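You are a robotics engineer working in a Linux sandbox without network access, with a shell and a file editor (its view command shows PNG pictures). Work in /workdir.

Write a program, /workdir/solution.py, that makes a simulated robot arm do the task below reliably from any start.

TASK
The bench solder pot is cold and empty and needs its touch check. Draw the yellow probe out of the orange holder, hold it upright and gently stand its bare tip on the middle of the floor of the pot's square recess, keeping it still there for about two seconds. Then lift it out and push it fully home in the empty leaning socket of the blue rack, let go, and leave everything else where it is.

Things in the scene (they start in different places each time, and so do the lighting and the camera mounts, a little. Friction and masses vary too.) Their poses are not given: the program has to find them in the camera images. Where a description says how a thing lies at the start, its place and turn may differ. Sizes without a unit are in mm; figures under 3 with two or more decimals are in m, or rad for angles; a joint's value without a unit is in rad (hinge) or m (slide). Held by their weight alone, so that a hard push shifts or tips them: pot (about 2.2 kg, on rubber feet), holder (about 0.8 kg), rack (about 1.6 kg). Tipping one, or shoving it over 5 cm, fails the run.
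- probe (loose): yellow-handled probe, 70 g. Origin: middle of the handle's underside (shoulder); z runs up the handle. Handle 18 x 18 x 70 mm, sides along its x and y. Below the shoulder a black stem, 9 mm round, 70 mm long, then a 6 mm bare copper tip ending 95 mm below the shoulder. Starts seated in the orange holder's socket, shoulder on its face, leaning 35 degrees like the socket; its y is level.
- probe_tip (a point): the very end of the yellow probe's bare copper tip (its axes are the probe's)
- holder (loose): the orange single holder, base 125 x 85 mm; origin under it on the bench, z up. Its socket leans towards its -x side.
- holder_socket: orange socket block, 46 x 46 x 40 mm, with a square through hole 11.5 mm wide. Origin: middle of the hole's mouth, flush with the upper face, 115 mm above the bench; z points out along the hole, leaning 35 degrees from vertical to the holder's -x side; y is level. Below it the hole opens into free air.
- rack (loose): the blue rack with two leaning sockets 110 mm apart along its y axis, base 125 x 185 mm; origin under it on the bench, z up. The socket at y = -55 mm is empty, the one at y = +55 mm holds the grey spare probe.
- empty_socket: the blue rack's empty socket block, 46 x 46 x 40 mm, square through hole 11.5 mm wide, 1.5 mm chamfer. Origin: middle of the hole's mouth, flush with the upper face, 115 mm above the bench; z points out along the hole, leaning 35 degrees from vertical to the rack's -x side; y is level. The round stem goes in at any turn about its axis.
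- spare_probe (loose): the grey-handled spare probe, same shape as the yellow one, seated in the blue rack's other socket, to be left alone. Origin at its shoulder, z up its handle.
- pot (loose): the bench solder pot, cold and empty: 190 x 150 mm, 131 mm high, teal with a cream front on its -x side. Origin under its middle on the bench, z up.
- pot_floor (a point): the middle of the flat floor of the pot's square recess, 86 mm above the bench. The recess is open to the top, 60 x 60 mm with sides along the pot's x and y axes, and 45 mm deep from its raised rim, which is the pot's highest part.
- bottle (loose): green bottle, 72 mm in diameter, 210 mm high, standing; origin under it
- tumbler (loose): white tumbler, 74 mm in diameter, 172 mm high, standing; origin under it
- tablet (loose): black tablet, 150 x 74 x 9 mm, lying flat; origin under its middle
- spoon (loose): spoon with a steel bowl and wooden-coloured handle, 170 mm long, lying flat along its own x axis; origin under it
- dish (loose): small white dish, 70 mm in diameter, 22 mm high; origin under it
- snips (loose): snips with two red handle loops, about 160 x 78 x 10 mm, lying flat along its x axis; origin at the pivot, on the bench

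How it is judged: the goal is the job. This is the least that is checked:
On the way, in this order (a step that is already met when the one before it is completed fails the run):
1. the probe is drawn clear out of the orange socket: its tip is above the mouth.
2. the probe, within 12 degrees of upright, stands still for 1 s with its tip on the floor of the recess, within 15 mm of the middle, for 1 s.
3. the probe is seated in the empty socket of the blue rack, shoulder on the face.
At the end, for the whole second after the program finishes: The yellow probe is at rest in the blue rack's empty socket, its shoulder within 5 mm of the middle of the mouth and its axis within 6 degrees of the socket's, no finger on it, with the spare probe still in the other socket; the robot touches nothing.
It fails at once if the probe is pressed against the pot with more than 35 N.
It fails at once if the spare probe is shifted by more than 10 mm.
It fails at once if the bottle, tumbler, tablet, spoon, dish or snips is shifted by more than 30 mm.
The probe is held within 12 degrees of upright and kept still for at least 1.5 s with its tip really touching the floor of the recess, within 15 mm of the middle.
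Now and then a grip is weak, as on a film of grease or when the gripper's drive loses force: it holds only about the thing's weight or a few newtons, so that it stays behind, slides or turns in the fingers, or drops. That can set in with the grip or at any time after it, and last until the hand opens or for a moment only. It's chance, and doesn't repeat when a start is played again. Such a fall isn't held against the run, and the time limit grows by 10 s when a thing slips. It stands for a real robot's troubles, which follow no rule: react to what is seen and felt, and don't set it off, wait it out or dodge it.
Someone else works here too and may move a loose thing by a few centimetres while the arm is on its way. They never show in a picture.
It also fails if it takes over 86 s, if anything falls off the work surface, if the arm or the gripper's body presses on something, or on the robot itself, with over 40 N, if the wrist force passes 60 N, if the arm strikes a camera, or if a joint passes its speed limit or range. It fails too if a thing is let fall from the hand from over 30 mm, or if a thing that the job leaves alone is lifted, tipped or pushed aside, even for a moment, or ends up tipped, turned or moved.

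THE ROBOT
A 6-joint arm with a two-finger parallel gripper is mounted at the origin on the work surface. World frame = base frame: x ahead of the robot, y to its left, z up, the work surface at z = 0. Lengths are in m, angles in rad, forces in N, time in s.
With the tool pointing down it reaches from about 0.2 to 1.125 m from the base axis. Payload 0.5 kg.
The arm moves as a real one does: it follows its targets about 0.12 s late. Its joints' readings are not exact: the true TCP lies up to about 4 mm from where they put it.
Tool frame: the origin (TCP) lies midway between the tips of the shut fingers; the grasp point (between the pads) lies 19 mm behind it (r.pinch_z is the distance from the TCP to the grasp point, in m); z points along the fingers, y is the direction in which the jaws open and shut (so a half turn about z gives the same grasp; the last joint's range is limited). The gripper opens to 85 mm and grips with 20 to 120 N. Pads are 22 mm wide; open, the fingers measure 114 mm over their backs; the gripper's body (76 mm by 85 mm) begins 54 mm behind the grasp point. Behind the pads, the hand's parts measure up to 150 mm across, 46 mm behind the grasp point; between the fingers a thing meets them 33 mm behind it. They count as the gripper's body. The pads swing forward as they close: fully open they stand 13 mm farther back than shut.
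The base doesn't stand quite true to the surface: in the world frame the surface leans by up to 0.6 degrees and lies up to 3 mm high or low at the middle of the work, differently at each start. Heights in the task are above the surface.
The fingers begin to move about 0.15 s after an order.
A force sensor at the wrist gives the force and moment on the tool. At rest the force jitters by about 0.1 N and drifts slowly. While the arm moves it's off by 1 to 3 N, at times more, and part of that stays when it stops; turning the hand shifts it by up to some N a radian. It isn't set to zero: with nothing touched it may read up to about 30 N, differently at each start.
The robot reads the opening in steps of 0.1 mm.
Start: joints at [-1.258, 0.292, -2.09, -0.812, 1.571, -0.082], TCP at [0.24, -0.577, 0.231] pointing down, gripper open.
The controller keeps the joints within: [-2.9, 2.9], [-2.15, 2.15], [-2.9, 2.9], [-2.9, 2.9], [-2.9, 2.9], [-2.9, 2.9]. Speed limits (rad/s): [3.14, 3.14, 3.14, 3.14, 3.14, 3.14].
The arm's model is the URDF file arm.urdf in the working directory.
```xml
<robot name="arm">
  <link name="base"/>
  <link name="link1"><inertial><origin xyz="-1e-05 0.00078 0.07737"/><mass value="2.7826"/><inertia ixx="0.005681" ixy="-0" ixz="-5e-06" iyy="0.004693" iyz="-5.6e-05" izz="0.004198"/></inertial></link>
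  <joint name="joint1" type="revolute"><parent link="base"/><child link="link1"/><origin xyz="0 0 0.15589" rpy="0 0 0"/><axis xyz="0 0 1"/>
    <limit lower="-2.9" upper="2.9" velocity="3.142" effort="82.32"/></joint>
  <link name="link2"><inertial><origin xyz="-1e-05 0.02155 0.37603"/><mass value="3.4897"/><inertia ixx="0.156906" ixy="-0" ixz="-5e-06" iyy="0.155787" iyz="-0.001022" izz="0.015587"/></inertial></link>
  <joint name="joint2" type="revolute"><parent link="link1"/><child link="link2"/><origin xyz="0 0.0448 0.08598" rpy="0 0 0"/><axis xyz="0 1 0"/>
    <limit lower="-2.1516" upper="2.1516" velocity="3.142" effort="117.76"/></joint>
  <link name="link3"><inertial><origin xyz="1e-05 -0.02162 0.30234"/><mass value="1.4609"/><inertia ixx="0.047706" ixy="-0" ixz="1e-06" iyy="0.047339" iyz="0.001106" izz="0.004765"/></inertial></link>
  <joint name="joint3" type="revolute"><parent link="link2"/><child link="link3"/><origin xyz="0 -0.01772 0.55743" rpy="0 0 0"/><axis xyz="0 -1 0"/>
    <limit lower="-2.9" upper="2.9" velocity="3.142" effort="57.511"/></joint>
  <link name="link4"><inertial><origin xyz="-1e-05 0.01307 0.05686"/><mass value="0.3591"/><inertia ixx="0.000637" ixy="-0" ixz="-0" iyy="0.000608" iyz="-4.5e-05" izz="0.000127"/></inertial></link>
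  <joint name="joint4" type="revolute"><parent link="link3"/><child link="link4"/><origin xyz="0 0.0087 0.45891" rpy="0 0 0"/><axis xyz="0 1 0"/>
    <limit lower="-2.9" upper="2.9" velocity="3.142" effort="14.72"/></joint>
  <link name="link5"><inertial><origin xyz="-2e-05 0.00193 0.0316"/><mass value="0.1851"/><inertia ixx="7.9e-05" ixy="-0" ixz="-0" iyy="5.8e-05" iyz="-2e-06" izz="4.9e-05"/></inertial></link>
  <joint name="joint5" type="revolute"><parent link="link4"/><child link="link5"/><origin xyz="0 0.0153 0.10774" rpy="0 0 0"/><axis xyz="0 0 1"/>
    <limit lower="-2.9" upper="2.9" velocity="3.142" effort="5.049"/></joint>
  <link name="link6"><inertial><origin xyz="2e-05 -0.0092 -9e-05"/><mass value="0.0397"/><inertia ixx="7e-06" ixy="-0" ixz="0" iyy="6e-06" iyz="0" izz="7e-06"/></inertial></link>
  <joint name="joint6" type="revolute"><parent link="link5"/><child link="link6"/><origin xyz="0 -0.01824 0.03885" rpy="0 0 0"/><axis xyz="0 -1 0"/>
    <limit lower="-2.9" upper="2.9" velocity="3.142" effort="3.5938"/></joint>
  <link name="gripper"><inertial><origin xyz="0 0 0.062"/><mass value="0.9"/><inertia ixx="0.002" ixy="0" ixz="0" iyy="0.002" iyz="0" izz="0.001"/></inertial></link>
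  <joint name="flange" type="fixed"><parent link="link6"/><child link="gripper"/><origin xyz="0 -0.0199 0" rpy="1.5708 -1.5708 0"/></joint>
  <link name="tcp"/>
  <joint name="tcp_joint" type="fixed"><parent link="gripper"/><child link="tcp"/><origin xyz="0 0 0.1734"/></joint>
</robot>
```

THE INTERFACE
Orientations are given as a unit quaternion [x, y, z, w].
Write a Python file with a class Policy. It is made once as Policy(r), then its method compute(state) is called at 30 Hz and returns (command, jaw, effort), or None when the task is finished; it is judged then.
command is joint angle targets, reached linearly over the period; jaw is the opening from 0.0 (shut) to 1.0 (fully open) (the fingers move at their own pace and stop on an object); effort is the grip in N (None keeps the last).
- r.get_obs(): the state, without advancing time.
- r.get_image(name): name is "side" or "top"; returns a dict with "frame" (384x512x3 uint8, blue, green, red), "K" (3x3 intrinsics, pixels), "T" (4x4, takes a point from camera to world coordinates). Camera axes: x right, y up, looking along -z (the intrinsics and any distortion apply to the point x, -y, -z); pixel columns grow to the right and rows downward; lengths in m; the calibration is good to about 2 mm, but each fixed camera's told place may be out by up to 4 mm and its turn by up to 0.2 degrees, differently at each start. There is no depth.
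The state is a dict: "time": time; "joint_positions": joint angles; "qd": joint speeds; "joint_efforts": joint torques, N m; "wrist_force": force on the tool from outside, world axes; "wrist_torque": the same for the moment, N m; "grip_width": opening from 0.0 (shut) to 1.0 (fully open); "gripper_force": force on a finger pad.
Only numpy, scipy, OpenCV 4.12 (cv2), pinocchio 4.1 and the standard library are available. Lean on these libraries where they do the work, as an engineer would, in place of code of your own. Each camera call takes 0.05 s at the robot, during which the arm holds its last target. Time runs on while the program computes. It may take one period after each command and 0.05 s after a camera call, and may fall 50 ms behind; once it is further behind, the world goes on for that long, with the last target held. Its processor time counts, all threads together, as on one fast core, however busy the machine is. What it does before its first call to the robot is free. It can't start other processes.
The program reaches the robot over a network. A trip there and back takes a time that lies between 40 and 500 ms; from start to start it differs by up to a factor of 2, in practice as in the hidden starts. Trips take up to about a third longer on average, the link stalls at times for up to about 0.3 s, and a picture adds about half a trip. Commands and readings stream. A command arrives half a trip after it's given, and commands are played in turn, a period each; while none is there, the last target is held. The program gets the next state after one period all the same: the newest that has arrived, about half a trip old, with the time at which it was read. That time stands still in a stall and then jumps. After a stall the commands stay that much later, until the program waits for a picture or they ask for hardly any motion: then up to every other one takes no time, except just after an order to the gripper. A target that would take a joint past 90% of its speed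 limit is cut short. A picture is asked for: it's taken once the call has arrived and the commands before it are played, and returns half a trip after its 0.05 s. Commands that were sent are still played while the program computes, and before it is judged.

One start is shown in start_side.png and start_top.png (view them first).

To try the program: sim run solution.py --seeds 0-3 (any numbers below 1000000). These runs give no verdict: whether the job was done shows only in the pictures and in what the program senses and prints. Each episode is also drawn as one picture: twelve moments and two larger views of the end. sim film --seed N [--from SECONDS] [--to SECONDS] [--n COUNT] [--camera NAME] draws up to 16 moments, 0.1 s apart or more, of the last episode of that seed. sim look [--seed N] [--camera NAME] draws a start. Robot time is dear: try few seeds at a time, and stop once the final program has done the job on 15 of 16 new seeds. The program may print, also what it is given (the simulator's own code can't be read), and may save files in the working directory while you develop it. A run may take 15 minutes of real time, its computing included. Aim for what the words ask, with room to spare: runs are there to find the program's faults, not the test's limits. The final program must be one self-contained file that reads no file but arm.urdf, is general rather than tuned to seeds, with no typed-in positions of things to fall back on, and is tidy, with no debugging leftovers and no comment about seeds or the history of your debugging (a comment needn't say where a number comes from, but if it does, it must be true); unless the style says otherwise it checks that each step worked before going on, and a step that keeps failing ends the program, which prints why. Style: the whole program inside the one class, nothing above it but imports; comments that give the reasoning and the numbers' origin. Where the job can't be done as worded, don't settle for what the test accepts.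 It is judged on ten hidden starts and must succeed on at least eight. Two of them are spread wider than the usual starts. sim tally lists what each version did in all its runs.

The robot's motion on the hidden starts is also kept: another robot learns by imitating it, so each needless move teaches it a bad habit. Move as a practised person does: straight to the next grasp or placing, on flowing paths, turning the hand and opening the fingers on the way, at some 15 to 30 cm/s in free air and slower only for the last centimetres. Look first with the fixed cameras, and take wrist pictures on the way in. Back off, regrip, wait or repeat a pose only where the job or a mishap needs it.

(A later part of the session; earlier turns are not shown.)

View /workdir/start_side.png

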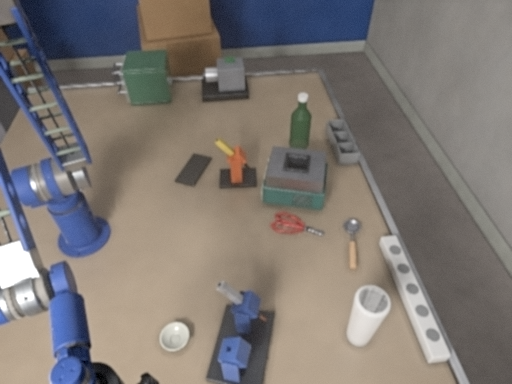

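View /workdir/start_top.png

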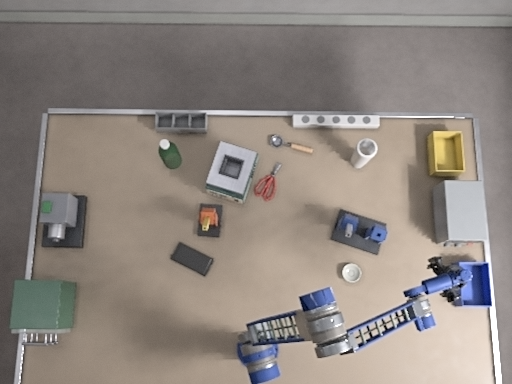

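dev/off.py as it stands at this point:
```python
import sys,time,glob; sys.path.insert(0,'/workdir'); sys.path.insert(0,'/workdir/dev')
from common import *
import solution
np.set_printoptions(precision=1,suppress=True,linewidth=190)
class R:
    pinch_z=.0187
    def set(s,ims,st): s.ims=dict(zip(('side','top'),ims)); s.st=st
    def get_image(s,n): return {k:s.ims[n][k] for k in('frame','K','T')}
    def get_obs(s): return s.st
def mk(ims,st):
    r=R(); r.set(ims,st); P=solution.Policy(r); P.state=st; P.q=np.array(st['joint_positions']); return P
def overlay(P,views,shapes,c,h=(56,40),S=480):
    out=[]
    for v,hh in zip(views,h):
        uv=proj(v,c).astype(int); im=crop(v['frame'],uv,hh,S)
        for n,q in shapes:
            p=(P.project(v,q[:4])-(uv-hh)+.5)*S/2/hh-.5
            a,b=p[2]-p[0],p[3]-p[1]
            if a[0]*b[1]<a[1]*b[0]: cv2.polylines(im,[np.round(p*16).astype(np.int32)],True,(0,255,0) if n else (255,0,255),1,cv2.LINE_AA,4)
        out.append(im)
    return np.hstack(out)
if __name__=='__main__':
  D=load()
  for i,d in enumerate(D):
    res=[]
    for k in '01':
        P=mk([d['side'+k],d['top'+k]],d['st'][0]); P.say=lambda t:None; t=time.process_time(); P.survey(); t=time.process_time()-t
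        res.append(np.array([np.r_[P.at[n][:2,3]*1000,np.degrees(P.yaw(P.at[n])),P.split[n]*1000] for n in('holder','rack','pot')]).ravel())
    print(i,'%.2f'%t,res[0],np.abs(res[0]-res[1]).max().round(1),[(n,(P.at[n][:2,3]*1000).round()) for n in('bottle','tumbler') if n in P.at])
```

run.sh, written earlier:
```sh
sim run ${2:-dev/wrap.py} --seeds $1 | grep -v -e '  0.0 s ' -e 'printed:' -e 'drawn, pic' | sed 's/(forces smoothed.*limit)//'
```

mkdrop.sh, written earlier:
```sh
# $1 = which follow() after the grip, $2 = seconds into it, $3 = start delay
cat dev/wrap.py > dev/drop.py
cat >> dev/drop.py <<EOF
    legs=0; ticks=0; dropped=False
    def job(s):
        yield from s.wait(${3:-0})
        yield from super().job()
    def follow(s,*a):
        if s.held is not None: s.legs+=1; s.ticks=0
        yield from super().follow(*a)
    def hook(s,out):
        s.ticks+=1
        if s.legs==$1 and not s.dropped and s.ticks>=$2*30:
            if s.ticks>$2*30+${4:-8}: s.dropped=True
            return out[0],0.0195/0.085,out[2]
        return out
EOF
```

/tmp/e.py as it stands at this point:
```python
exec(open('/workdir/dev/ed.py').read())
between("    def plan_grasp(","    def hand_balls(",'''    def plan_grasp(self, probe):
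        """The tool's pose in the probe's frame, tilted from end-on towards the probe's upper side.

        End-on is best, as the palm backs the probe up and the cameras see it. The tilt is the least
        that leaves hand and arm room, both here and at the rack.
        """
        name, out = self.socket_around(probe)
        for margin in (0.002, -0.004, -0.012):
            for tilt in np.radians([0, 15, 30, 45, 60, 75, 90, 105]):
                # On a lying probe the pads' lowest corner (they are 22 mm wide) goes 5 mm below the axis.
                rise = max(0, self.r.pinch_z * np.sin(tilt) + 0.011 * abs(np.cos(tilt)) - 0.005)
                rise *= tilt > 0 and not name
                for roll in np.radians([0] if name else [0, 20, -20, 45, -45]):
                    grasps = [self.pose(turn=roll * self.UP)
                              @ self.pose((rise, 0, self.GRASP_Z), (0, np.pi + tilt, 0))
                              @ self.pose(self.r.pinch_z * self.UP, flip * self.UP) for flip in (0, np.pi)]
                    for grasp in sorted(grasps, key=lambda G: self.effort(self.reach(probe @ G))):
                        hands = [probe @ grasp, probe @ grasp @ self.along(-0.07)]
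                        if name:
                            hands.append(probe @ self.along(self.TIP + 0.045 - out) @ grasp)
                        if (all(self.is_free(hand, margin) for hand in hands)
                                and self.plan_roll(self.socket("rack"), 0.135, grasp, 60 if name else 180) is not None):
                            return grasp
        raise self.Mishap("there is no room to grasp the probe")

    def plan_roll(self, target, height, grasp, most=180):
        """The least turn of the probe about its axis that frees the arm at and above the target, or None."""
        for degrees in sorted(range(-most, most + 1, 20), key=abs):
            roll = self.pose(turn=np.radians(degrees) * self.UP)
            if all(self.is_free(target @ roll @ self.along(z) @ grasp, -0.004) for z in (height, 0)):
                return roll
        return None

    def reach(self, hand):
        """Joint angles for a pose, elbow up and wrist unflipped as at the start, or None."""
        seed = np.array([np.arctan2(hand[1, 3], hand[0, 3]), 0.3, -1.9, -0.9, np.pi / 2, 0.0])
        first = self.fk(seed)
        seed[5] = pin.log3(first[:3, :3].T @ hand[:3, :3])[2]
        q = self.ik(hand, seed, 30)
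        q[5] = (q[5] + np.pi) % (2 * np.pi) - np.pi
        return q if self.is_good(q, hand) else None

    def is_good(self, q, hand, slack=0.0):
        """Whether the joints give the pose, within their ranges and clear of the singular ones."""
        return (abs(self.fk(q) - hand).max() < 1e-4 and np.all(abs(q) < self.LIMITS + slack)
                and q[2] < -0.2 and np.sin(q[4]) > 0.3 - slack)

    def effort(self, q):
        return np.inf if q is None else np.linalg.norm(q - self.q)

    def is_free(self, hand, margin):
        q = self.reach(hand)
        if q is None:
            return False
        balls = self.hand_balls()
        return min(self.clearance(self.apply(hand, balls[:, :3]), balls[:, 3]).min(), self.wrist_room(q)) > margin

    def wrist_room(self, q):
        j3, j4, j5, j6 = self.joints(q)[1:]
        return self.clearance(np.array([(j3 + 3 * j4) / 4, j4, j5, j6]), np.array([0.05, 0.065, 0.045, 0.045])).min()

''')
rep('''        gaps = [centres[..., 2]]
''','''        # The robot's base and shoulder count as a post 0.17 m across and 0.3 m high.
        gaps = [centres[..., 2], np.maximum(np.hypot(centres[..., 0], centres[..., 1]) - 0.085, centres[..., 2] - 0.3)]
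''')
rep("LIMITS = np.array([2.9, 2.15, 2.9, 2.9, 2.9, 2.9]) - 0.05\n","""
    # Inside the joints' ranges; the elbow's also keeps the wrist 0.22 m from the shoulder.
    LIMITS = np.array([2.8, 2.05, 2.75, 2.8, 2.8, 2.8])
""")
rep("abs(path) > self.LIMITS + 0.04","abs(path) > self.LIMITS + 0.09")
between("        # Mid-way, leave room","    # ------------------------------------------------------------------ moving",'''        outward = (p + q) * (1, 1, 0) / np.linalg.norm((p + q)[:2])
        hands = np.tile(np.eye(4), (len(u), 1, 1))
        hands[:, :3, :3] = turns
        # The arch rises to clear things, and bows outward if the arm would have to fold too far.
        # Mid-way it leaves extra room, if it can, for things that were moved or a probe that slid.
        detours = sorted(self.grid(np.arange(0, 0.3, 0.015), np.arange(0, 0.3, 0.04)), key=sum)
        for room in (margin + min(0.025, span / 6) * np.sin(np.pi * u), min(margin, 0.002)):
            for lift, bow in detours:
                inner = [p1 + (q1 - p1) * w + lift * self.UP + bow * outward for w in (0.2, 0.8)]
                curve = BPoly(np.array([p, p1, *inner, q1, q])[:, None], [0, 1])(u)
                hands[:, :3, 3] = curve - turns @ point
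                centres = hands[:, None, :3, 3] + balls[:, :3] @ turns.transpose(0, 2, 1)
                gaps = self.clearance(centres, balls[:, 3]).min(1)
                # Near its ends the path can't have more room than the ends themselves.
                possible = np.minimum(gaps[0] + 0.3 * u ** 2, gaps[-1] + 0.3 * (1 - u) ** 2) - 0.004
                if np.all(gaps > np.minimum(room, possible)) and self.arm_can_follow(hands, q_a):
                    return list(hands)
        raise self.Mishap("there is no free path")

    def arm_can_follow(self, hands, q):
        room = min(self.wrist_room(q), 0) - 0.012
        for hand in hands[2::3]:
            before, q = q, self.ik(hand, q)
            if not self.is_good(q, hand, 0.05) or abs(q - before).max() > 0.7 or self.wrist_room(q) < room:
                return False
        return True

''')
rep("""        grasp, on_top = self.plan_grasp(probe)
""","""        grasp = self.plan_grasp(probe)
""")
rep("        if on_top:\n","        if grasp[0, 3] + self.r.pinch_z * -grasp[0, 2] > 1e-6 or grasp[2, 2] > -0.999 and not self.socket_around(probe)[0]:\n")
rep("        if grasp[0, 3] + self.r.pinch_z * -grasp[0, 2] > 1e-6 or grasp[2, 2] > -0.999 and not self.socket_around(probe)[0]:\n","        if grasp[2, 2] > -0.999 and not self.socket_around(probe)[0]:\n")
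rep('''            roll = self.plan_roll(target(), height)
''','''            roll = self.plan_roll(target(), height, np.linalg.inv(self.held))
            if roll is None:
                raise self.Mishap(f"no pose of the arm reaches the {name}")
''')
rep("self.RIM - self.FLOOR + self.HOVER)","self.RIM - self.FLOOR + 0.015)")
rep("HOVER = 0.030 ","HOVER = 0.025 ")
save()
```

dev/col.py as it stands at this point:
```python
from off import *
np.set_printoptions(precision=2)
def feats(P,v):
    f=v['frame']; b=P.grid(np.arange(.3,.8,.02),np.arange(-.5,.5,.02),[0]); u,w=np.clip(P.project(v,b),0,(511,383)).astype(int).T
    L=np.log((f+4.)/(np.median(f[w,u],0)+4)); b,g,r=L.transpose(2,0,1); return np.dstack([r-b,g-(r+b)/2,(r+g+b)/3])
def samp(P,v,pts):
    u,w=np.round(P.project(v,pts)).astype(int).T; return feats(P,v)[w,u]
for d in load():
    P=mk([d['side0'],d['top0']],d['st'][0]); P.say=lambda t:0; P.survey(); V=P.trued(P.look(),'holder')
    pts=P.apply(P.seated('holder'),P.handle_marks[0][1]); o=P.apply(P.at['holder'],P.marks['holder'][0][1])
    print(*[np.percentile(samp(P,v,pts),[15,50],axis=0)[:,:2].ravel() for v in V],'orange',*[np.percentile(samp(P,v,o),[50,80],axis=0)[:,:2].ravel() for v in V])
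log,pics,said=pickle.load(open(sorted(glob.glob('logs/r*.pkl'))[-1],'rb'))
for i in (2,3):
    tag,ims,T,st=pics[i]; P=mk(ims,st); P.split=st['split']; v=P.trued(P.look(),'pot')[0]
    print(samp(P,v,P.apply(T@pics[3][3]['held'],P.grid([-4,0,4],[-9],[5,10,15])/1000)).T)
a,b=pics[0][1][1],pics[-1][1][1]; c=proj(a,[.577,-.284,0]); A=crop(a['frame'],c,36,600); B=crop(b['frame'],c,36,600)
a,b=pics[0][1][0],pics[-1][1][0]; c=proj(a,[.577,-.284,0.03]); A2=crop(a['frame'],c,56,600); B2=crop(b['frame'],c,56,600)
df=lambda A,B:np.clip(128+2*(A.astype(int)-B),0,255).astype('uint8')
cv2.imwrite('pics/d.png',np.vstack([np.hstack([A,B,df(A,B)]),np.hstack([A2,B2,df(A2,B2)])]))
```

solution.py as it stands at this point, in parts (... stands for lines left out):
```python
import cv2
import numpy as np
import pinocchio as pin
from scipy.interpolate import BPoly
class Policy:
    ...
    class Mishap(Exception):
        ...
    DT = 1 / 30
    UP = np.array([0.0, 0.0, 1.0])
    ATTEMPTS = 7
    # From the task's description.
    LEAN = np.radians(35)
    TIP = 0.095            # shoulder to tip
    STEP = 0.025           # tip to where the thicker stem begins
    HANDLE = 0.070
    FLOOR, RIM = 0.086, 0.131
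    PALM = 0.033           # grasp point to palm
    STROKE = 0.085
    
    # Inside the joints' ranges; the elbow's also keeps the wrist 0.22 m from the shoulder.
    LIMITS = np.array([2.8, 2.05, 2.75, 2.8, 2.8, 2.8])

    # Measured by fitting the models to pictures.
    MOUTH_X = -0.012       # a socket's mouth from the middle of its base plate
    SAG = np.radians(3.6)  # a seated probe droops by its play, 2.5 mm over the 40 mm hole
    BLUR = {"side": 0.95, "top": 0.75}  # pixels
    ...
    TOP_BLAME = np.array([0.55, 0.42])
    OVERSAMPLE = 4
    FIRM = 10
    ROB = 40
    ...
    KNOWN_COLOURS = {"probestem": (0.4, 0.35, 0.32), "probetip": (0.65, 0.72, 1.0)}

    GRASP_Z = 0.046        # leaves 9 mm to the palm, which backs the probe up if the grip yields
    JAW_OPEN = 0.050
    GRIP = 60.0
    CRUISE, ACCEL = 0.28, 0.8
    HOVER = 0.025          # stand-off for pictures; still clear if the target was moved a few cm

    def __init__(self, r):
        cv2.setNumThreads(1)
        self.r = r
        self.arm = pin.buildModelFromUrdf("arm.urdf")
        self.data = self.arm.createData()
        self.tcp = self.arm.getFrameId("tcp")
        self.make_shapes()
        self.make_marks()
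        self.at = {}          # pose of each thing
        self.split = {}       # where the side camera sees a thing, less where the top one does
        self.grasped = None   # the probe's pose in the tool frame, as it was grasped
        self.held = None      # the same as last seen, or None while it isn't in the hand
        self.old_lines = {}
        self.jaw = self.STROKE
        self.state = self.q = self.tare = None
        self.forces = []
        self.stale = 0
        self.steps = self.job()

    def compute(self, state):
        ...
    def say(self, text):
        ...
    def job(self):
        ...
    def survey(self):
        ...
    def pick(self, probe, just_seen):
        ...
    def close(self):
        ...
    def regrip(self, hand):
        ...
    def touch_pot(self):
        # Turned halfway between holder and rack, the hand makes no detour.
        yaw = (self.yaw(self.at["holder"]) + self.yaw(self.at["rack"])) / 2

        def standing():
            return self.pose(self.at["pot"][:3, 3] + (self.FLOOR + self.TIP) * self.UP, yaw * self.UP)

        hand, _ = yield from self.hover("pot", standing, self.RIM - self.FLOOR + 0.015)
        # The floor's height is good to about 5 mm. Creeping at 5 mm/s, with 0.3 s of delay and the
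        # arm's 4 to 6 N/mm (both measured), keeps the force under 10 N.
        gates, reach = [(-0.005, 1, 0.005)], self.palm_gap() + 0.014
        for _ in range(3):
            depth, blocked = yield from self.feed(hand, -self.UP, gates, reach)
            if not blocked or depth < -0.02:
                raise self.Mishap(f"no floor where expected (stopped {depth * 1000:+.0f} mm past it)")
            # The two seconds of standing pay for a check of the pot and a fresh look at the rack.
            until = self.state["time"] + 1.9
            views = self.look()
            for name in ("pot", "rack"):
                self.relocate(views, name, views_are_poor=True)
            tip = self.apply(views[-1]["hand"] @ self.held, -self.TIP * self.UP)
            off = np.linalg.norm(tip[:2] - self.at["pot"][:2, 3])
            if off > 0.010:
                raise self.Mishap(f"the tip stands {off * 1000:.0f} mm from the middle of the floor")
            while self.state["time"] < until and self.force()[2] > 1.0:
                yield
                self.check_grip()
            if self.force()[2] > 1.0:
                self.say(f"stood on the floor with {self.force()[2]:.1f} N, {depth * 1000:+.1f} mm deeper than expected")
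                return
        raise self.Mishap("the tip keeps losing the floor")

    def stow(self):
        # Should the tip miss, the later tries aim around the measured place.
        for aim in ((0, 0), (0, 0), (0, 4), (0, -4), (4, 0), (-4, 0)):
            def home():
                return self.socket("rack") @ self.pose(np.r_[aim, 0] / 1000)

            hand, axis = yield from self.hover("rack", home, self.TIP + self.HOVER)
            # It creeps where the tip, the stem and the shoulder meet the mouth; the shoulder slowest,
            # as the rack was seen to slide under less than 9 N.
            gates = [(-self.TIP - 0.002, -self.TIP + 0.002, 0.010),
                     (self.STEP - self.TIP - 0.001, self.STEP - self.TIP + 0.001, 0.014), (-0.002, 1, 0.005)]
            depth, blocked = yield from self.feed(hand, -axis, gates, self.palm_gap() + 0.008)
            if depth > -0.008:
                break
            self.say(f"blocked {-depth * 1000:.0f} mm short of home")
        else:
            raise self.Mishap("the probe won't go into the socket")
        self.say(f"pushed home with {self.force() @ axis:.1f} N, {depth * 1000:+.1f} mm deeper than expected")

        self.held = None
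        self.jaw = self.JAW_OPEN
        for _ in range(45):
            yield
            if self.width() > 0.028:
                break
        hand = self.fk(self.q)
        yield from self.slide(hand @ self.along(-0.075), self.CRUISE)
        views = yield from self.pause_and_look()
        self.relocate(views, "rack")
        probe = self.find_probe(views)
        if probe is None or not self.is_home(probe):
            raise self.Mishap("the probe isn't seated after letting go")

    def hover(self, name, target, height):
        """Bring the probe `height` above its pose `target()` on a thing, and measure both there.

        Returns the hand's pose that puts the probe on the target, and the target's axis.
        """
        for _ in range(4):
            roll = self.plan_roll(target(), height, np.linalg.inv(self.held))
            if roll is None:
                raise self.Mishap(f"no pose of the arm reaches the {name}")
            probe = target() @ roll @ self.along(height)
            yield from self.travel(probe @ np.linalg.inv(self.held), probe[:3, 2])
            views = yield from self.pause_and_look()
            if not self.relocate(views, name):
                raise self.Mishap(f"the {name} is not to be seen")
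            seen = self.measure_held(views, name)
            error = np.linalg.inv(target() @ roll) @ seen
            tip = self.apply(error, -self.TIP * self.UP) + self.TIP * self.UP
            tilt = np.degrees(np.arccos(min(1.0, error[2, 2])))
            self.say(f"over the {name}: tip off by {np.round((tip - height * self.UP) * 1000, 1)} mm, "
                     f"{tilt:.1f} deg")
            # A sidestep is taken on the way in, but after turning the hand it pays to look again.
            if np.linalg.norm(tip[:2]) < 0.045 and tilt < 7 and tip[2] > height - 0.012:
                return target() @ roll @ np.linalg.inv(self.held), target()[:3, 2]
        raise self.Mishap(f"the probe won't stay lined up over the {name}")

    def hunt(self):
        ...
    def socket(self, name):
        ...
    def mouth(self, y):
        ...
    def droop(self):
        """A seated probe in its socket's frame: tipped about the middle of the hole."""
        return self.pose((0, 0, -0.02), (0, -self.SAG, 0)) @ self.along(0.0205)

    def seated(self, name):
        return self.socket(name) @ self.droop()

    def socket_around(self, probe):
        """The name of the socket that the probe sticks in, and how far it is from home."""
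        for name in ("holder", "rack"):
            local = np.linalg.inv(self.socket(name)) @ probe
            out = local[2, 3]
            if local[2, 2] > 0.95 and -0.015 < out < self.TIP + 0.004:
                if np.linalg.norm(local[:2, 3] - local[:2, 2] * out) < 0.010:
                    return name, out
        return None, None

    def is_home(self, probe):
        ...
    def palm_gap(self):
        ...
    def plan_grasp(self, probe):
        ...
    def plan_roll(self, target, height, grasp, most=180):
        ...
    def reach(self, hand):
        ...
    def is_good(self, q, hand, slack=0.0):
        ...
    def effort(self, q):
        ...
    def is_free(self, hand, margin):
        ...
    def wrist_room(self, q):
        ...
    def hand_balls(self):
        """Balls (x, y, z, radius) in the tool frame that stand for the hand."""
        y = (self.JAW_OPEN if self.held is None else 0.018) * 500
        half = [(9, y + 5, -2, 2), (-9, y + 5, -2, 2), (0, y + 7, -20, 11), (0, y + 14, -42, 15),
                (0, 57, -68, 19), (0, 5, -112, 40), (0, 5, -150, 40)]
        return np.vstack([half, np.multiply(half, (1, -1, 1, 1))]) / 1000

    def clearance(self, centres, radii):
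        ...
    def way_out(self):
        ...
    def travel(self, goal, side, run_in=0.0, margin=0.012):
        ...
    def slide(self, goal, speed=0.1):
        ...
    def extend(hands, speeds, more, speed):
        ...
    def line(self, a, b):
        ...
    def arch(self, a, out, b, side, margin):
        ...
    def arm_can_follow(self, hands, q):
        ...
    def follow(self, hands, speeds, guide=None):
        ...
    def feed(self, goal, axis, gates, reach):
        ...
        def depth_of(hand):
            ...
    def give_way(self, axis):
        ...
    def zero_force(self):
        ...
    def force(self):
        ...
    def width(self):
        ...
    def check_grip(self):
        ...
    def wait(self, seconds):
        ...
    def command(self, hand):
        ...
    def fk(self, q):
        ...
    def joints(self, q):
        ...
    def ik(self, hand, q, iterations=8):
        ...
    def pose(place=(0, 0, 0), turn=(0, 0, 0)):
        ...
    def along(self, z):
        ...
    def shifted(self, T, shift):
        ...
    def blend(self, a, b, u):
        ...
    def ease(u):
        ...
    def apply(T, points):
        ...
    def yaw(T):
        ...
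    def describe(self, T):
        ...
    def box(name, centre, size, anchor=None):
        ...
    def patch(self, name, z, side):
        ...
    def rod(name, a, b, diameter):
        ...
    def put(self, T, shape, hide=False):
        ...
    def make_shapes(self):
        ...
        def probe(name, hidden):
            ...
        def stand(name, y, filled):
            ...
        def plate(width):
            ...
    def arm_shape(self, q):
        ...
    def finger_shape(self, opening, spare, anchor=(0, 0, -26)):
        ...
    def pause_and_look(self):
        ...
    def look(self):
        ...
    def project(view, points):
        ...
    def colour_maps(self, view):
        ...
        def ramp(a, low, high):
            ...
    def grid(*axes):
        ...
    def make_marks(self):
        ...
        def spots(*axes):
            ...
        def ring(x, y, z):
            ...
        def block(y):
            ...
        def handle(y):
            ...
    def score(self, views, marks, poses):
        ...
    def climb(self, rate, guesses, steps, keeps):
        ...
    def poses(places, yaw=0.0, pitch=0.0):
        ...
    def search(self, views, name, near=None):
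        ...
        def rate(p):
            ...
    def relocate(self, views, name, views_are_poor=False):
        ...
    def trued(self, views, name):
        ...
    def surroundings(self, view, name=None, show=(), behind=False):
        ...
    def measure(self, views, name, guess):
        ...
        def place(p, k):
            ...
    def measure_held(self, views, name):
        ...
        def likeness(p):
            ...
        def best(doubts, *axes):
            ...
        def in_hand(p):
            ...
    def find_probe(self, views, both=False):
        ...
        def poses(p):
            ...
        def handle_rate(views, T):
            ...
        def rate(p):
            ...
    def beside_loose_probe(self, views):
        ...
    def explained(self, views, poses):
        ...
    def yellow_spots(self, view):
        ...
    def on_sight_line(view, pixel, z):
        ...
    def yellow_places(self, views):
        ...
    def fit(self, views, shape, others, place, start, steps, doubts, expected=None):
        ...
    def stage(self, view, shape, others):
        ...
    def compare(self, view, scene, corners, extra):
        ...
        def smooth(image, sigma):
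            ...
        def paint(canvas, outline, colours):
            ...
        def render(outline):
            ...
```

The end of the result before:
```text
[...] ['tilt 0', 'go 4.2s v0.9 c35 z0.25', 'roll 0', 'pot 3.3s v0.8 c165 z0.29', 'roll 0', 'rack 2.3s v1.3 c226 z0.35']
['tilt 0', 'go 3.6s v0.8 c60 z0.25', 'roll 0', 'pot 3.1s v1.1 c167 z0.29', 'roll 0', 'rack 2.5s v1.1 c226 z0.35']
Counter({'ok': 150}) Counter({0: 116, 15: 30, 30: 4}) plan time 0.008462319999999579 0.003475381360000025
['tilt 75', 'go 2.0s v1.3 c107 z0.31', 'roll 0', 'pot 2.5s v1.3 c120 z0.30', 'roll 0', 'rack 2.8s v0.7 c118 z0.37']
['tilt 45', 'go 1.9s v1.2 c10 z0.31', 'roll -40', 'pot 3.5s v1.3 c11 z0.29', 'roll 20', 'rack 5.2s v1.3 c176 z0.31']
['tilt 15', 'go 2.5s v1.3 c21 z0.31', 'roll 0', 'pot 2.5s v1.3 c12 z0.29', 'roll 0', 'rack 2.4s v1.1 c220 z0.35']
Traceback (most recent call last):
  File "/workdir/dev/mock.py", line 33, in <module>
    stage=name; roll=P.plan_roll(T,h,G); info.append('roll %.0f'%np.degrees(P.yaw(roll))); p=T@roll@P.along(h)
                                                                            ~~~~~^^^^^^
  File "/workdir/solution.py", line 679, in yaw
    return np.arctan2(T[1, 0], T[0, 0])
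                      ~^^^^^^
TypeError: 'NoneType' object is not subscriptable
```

```bash
cd /workdir; cat > /tmp/e.py <<'E'
exec(open('/workdir/dev/ed.py').read())
between("        # Turned halfway between","        # The floor's height",'''        hand, _ = yield from self.hover("pot", self.standing, self.OVER_POT)
''')
rep('''    def socket_around(''','''    def standing(self):
        """The probe upright in the pot, turned halfway between holder and rack to save a detour."""
        yaw = (self.yaw(self.at["holder"]) + self.yaw(self.at["rack"])) / 2
        return self.pose(self.at["pot"][:3, 3] + (self.FLOOR + self.TIP) * self.UP, yaw * self.UP)

    def socket_around(''')
rep("self.TIP + 0.045 - out","self.TIP + 0.03 - out")
rep('''                        if (all(self.is_free(hand, margin) for hand in hands)
                                and self.plan_roll(self.socket("rack"), 0.135, grasp, 60 if name else 180) is not None):
''','''                        if all(self.is_free(hand, margin) for hand in hands) and all(
                                self.plan_roll(target, height, grasp, 40 if name else 180) is not None
                                for target, height in later):
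''')
rep('''        for margin in (0.002, -0.004, -0.012):
''','''        later = [(self.socket("rack"), self.OVER_RACK), (self.standing(), self.OVER_POT)]
        for margin in (0.002, -0.004, -0.012):
''')
rep("both here and at the rack.","here as well as at the pot and the rack.")
rep("home, self.TIP + self.HOVER)","home, self.OVER_RACK)")
between("    HOVER = ","\n    def __init__",'''
    # Stand-offs for the last pictures: as late as can be, as things are moved while the arm comes
    # near, yet clear of a socket's leaning face that has come 3 cm closer. The pot's rim is level.
    HOVER = 0.025
    OVER_RACK = TIP + HOVER
    OVER_POT = RIM - FLOOR + 0.015
''')
rep("tip[2] > height - 0.012","tip[2] > height - 0.009")
save()
E
python /tmp/e.py; sed -i 's/,.057)/,.06)/' dev/mock.py; export OMP_NUM_THREADS=1 OPENBLAS_NUM_THREADS=1; python dev/mock.py 0 usual 14 | tail -1 & python dev/mock.py 0 wide 150 >/tmp/a & python dev/mock.py 0 drop 200 > /tmp/b; wait; tail -n 3 /tmp/a; cat /tmp/b
```

```text
Counter({'ok': 14}) Counter({0: 11, 15: 2, 30: 1}) plan time 0.008913790000000255 0.004788807071428655
['tilt 0', 'go 4.2s v0.9 c35 z0.25', 'roll 0', 'pot 3.3s v0.8 c165 z0.30', 'roll 0', 'rack 2.3s v1.3 c226 z0.35']
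['tilt 0', 'go 3.6s v0.8 c60 z0.25', 'roll 0', 'pot 3.1s v1.1 c167 z0.30', 'roll 0', 'rack 2.5s v1.1 c226 z0.35']
Counter({'ok': 150}) Counter({0: 117, 15: 29, 30: 4}) plan time 0.00890915000000092 0.004468683073333386
['tilt 75', 'go 2.0s v1.3 c107 z0.31', 'roll 0', 'pot 2.5s v1.3 c120 z0.30', 'roll 0', 'rack 2.8s v0.7 c118 z0.37']
['tilt 45', 'go 1.9s v1.2 c10 z0.31', 'roll -40', 'pot 3.5s v1.3 c11 z0.30', 'roll 20', 'rack 5.2s v1.3 c176 z0.31']
['tilt 15', 'go 2.5s v1.3 c21 z0.31', 'roll 0', 'pot 2.5s v1.3 c12 z0.29', 'roll 0', 'rack 2.4s v1.1 c220 z0.35']
['tilt 90', 'go 3.1s v1.3 c50 z0.31', 'roll 0', 'pot 3.1s v1.3 c26 z0.31', 'roll 0', 'rack 2.5s v0.9 c83 z0.32']
FAIL grasp there is no room to grasp the probe [ 557.7 -104.7    9. ] mm, turned -0.0 deg clear 29 []
FAIL grasp there is no room to grasp the probe [ 255.  -121.5    9. ] mm, turned 28.4 deg clear 59 []
FAIL grasp there is no room to grasp the probe [440.4 -63.2   9. ] mm, turned 176.5 deg clear 17 []
FAIL go there is no free path [364.6 175.8   9. ] mm, turned -108.9 deg clear 59 ['tilt 15']
FAIL go there is no free path [318.4 147.3   9. ] mm, turned -89.3 deg clear 59 ['tilt 15']
FAIL go there is no free path [373.6 245.4   9. ] mm, turned -86.6 deg clear 59 ['tilt 15']
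Counter({'ok': 188, 'grasp: there is no room to grasp the probe': 8, 'go: there is no free path': 4}) Counter({15: 72, 45: 22, 30: 22, 75: 21, 60: 21, 90: 20, 105: 14}) plan time 0.16428021900000012 0.034907634166666736
```

```bash
cd /workdir; cat > /tmp/e.py <<'E'
exec(open('/workdir/dev/ed.py').read())
rep('''                        if name:
                            hands.append(''','''                        if hands[0][2, 2] > -0.6:    # a flatter hand would brush the bench's clutter
                            continue
                        if name:
                            hands.append(''')
rep("(0, 57, -68, 19), (0, 5, -112, 40)","(0, 57, -68, 19), (29, 15, -82, 12), (-29, 15, -82, 12), (0, 5, -112, 40)")
save()
E
python /tmp/e.py; export OMP_NUM_THREADS=1 OPENBLAS_NUM_THREADS=1; python dev/mock.py 0 drop 200 | tail -n 6 & cat > /tmp/q.py <<'E'
import sys; sys.path.insert(0,'dev')
from off import *
np.set_printoptions(precision=2)
for f in sorted(glob.glob('logs/r*.pkl')):
    log,pics,said=pickle.load(open(f,'rb')); print(f,min(l['q'][2] for l in log).round(2),said[1][1],said[2][1])
for d in load():
    P=mk([d['side0'],d['top0']],d['st'][0]); P.say=lambda t:0; P.survey(); pr=P.seated('holder'); G=P.plan_grasp(pr)
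    if G[2,2]>-.99:
        print(P.describe(P.at['holder']),P.describe(P.at['rack']),np.degrees(np.arccos(-G[2,2]))); P.LIMITS=P.LIMITS+.14
        for f in (0,np.pi):
          G=P.pose((0,0,.0273),(0,np.pi,0))@P.pose(turn=(0,0,f))
          for T in (pr@G,pr@P.along(.125)@G,P.socket('rack')@P.along(.12)@G):
            q=P.reach(T); print('   ',q,None if q is None else P.wrist_room(q).round(3))
E
python /tmp/q.py; wait
```

```text
logs/r1799215190933203.pkl -2.84 holder at [432.  328.8   0. ] mm, turned -2.9 deg rack at [ 576.9 -284.4    0. ] mm, turned 1.6 deg
logs/r1799215382018368.pkl -2.82 holder at [513.6 180.6   0. ] mm, turned -3.9 deg rack at [ 515.3 -392.1    0. ] mm, turned 9.6 deg
logs/r1799215385387704.pkl -2.67 holder at [550.7 405.5   0. ] mm, turned -17.3 deg rack at [ 599.8 -273.     0. ] mm, turned 10.1 deg
logs/r1799215413787596.pkl -2.65 holder at [585.  369.1   0. ] mm, turned -18.5 deg rack at [ 628.3 -246.8    0. ] mm, turned -13.7 deg
logs/r1799215435285713.pkl -2.8 holder at [436.9 296.7   0. ] mm, turned -14.5 deg rack at [ 558.4 -340.8    0. ] mm, turned 0.9 deg
logs/r1799215794423446.pkl -2.81 holder at [436.7 296.    0. ] mm, turned -13.7 deg rack at [ 558.1 -340.9    0. ] mm, turned 0.9 deg
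logs/r1799215795473745.pkl -2.65 holder at [584.7 369.3   0. ] mm, turned -17.8 deg rack at [ 628.2 -246.2    0. ] mm, turned -13.7 deg
logs/r1799215825500259.pkl -2.59 holder at [ 613.5 -159.9    0. ] mm, turned -7.4 deg rack at [527.6 349.    0. ] mm, turned 13.9 deg
logs/r1799215828176184.pkl -2.8 holder at [547.4 175.5   0. ] mm, turned 13.8 deg rack at [ 400.5 -274.7    0. ] mm, turned -8.3 deg
logs/r1799215882180658.pkl -2.81 holder at [436.7 296.    0. ] mm, turned -13.7 deg rack at [ 558.2 -340.9    0. ] mm, turned 0.9 deg
[401.  272.4   0. ] mm, turned 9.4 deg [ 515.  -186.5    0. ] mm, turned -19.8 deg 29.99999999999998
    [ 0.65  0.76 -2.75 -2.55  1.28 -2.75] 0.074
    [ 0.78  0.28 -2.85 -2.14  1.2  -2.64] 0.012
    [-0.67  0.25 -2.74 -2.01  1.75  2.87] 0.062
    [ 0.65  0.76 -2.75 -2.55  1.28  0.39] 0.074
    [ 0.78  0.28 -2.85 -2.14  1.2   0.5 ] 0.012
    [-0.67  0.25 -2.74 -2.01  1.75 -0.27] 0.062
[ 547. -241.    0.] mm, turned -5.3 deg [502.1 174.3   0. ] mm, turned -9.5 deg 14.999999999999996
    [-0.65  0.67 -2.52 -2.22  1.9   2.69] 0.128
    [-0.75  0.31 -2.66 -1.96  1.96  2.6 ] 0.098
    [ 0.35  0.22 -2.77 -1.97  1.28 -2.71] 0.043
    [-0.65  0.67 -2.52 -2.22  1.9  -0.45] 0.128
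    [-0.75  0.31 -2.66 -1.96  1.96 -0.55] 0.098
    [ 0.35  0.22 -2.77 -1.97  1.28  0.43] 0.043
[ 441.1 -185.3    0. ] mm, turned 17.2 deg [536.8 206.2   0. ] mm, turned -17.2 deg 14.999999999999996
    [-0.82  0.59 -2.73 -2.09  2.17  2.12] 0.08
    [-1.04  0.03 -2.74 -1.38  2.22  1.87] 0.038
    [ 0.48  0.22 -2.65 -1.76  1.16 -2.46] 0.099
    [-0.82  0.59 -2.73 -2.09  2.17 -1.02] 0.08
    [-1.04  0.03 -2.74 -1.38  2.22 -1.27] 0.038
    [ 0.48  0.22 -2.65 -1.76  1.16  0.68] 0.099
FAIL grasp there is no room to grasp the probe [ 557.7 -104.7    9. ] mm, turned -0.0 deg clear 29 []
FAIL grasp there is no room to grasp the probe [ 255.  -121.5    9. ] mm, turned 28.4 deg clear 59 []
FAIL grasp there is no room to grasp the probe [440.4 -63.2   9. ] mm, turned 176.5 deg clear 17 []
FAIL go there is no free path [364.6 175.8   9. ] mm, turned -108.9 deg clear 59 ['tilt 45']
FAIL go there is no free path [ 668.6 -436.9    9. ] mm, turned -100.7 deg clear 57 ['tilt 90']
Counter({'ok': 189, 'grasp: there is no room to grasp the probe': 9, 'go: there is no free path': 2}) Counter({45: 114, 75: 21, 90: 21, 60: 21, 105: 14}) plan time 0.12449118400000003 0.025257982659685835
```

```bash
cd /workdir; cat > /tmp/e.py <<'E'
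exec(open('/workdir/dev/ed.py').read())
rep("""    # Inside the joints' ranges; the elbow's also keeps the wrist 0.22 m from the shoulder.
    LIMITS = np.array([2.8, 2.05, 2.75, 2.8, 2.8, 2.8])""","""    LIMITS = np.array([2.9, 2.15, 2.9, 2.9, 2.9, 2.9]) - 0.1    # the controller's, less a reserve""")
rep("STROKE = 0.085\n\n","STROKE = 0.085\n")
save()
E
python /tmp/e.py; sh dev/mkdrop.sh 1 1.75 0; sh dev/run.sh 3 dev/drop.py; sh dev/run.sh 0
```

```text
seed 3: ran (67.71 s, 2.91 s of it while the program computed)
  peaks : {'wrist_N': 16.29, 'joint_speed': 0.41}; upsets: ['pot was moved 25 mm at 12.0 s']
      7.1 s  gripped at 17.2 mm
      9.6 s  mishap: the probe slipped out of the fingers
     10.3 s  probe found at [443.  181.6  24. ] mm, turned 114.7 deg
     16.0 s  gripped at 15.5 mm
     16.7 s  mishap: the probe slipped out of the fingers
     17.4 s  the pot is now at [477.3  13.7   0. ] mm, turned 2.9 deg
     17.4 s  the holder is now at [448.7 219.4   0. ] mm, turned 23.6 deg
     17.4 s  probe found at [429.7 222.1  32.1] mm, turned 116.8 deg
     17.4 s  mishap: there is no room to grasp the probe
     19.2 s  probe found at [425.4 215.1  27.1] mm, turned 109.8 deg
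     25.7 s  mishap: the fingers closed to 0 mm
     26.4 s  the holder is now at [438.9 300.1   0. ] mm, turned -11.6 deg
     29.2 s  probe found at [453.4 175.1  26.7] mm, turned 116.5 deg
     34.9 s  gripped at 16.4 mm
     39.8 s  the probe has slid 1 mm and turned -16 deg in the fingers
     39.8 s  over the pot: tip off by [37.2  2.6  2.9] mm, 16.1 deg
     41.5 s  the probe has slid 25 mm and turned 13 deg in the fingers
     41.5 s  over the pot: tip off by [-56.9  -4.3  15.1] mm, 13.5 deg
     43.2 s  the probe has slid -26 mm and turned -18 deg in the fingers
     43.2 s  over the pot: tip off by [71.   3.  -7.4] mm, 17.7 deg
     45.0 s  the probe has slid 13 mm and turned 29 deg in the fingers
     45.0 s  over the pot: tip off by [-84.2  -5.4  27.3] mm, 28.8 deg
     45.0 s  mishap: the probe won't stay lined up over the pot
     51.0 s  the probe has slid -9 mm and turned 1 deg in the fingers
     51.0 s  over the pot: tip off by [ 5.8  6.5 18.5] mm, 1.2 deg
     56.5 s  stood on the floor with 9.3 N, +0.5 mm deeper than expected
     62.1 s  over the rack: tip off by [-10.1  -2.2   0.5] mm, 3.6 deg
     64.4 s  blocked 94 mm short of home
     65.5 s  the probe has slid 42 mm and turned -49 deg in the fingers
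     65.5 s  over the rack: tip off by [76.2  1.6 59.3] mm, 53.1 deg
     65.5 s  mishap: no pose of the arm reaches the rack
     65.5 s  mishap: no pose of the arm reaches the rack
     65.5 s  giving up after 7 attempts: no pose of the arm reaches the rack
    /workdir/logs/r1799216225454044.pkl
1 run
seed 0: ran (27.8 s, 0.62 s of it while the program computed)
  peaks : {'wrist_N': 7.45, 'joint_speed': 0.38}
      7.0 s  gripped at 17.2 mm
     10.7 s  over the pot: tip off by [2.1 3.9 4.6] mm, 1.7 deg
     15.5 s  stood on the floor with 6.6 N, -2.0 mm deeper than expected
     17.8 s  over the rack: tip off by [-1.6 -0.4 -1. ] mm, 2.2 deg
     24.1 s  pushed home with 7.5 N, +2.9 mm deeper than expected
     25.6 s  done: the probe is home in the rack
    /workdir/logs/r1799216257059158.pkl
1 run
Traceback (most recent call last):
  File "/tmp/e.py", line 4, in <module>
    rep("STROKE = 0.085\n\n","STROKE = 0.085\n")
    ~~~^^^^^^^^^^^^^^^^^^^^^^^^^^^^^^^^^^^^^^^^^
  File "<string>", line 4, in rep
AssertionError: (0, 'STROKE = 0.085\n\n')
```

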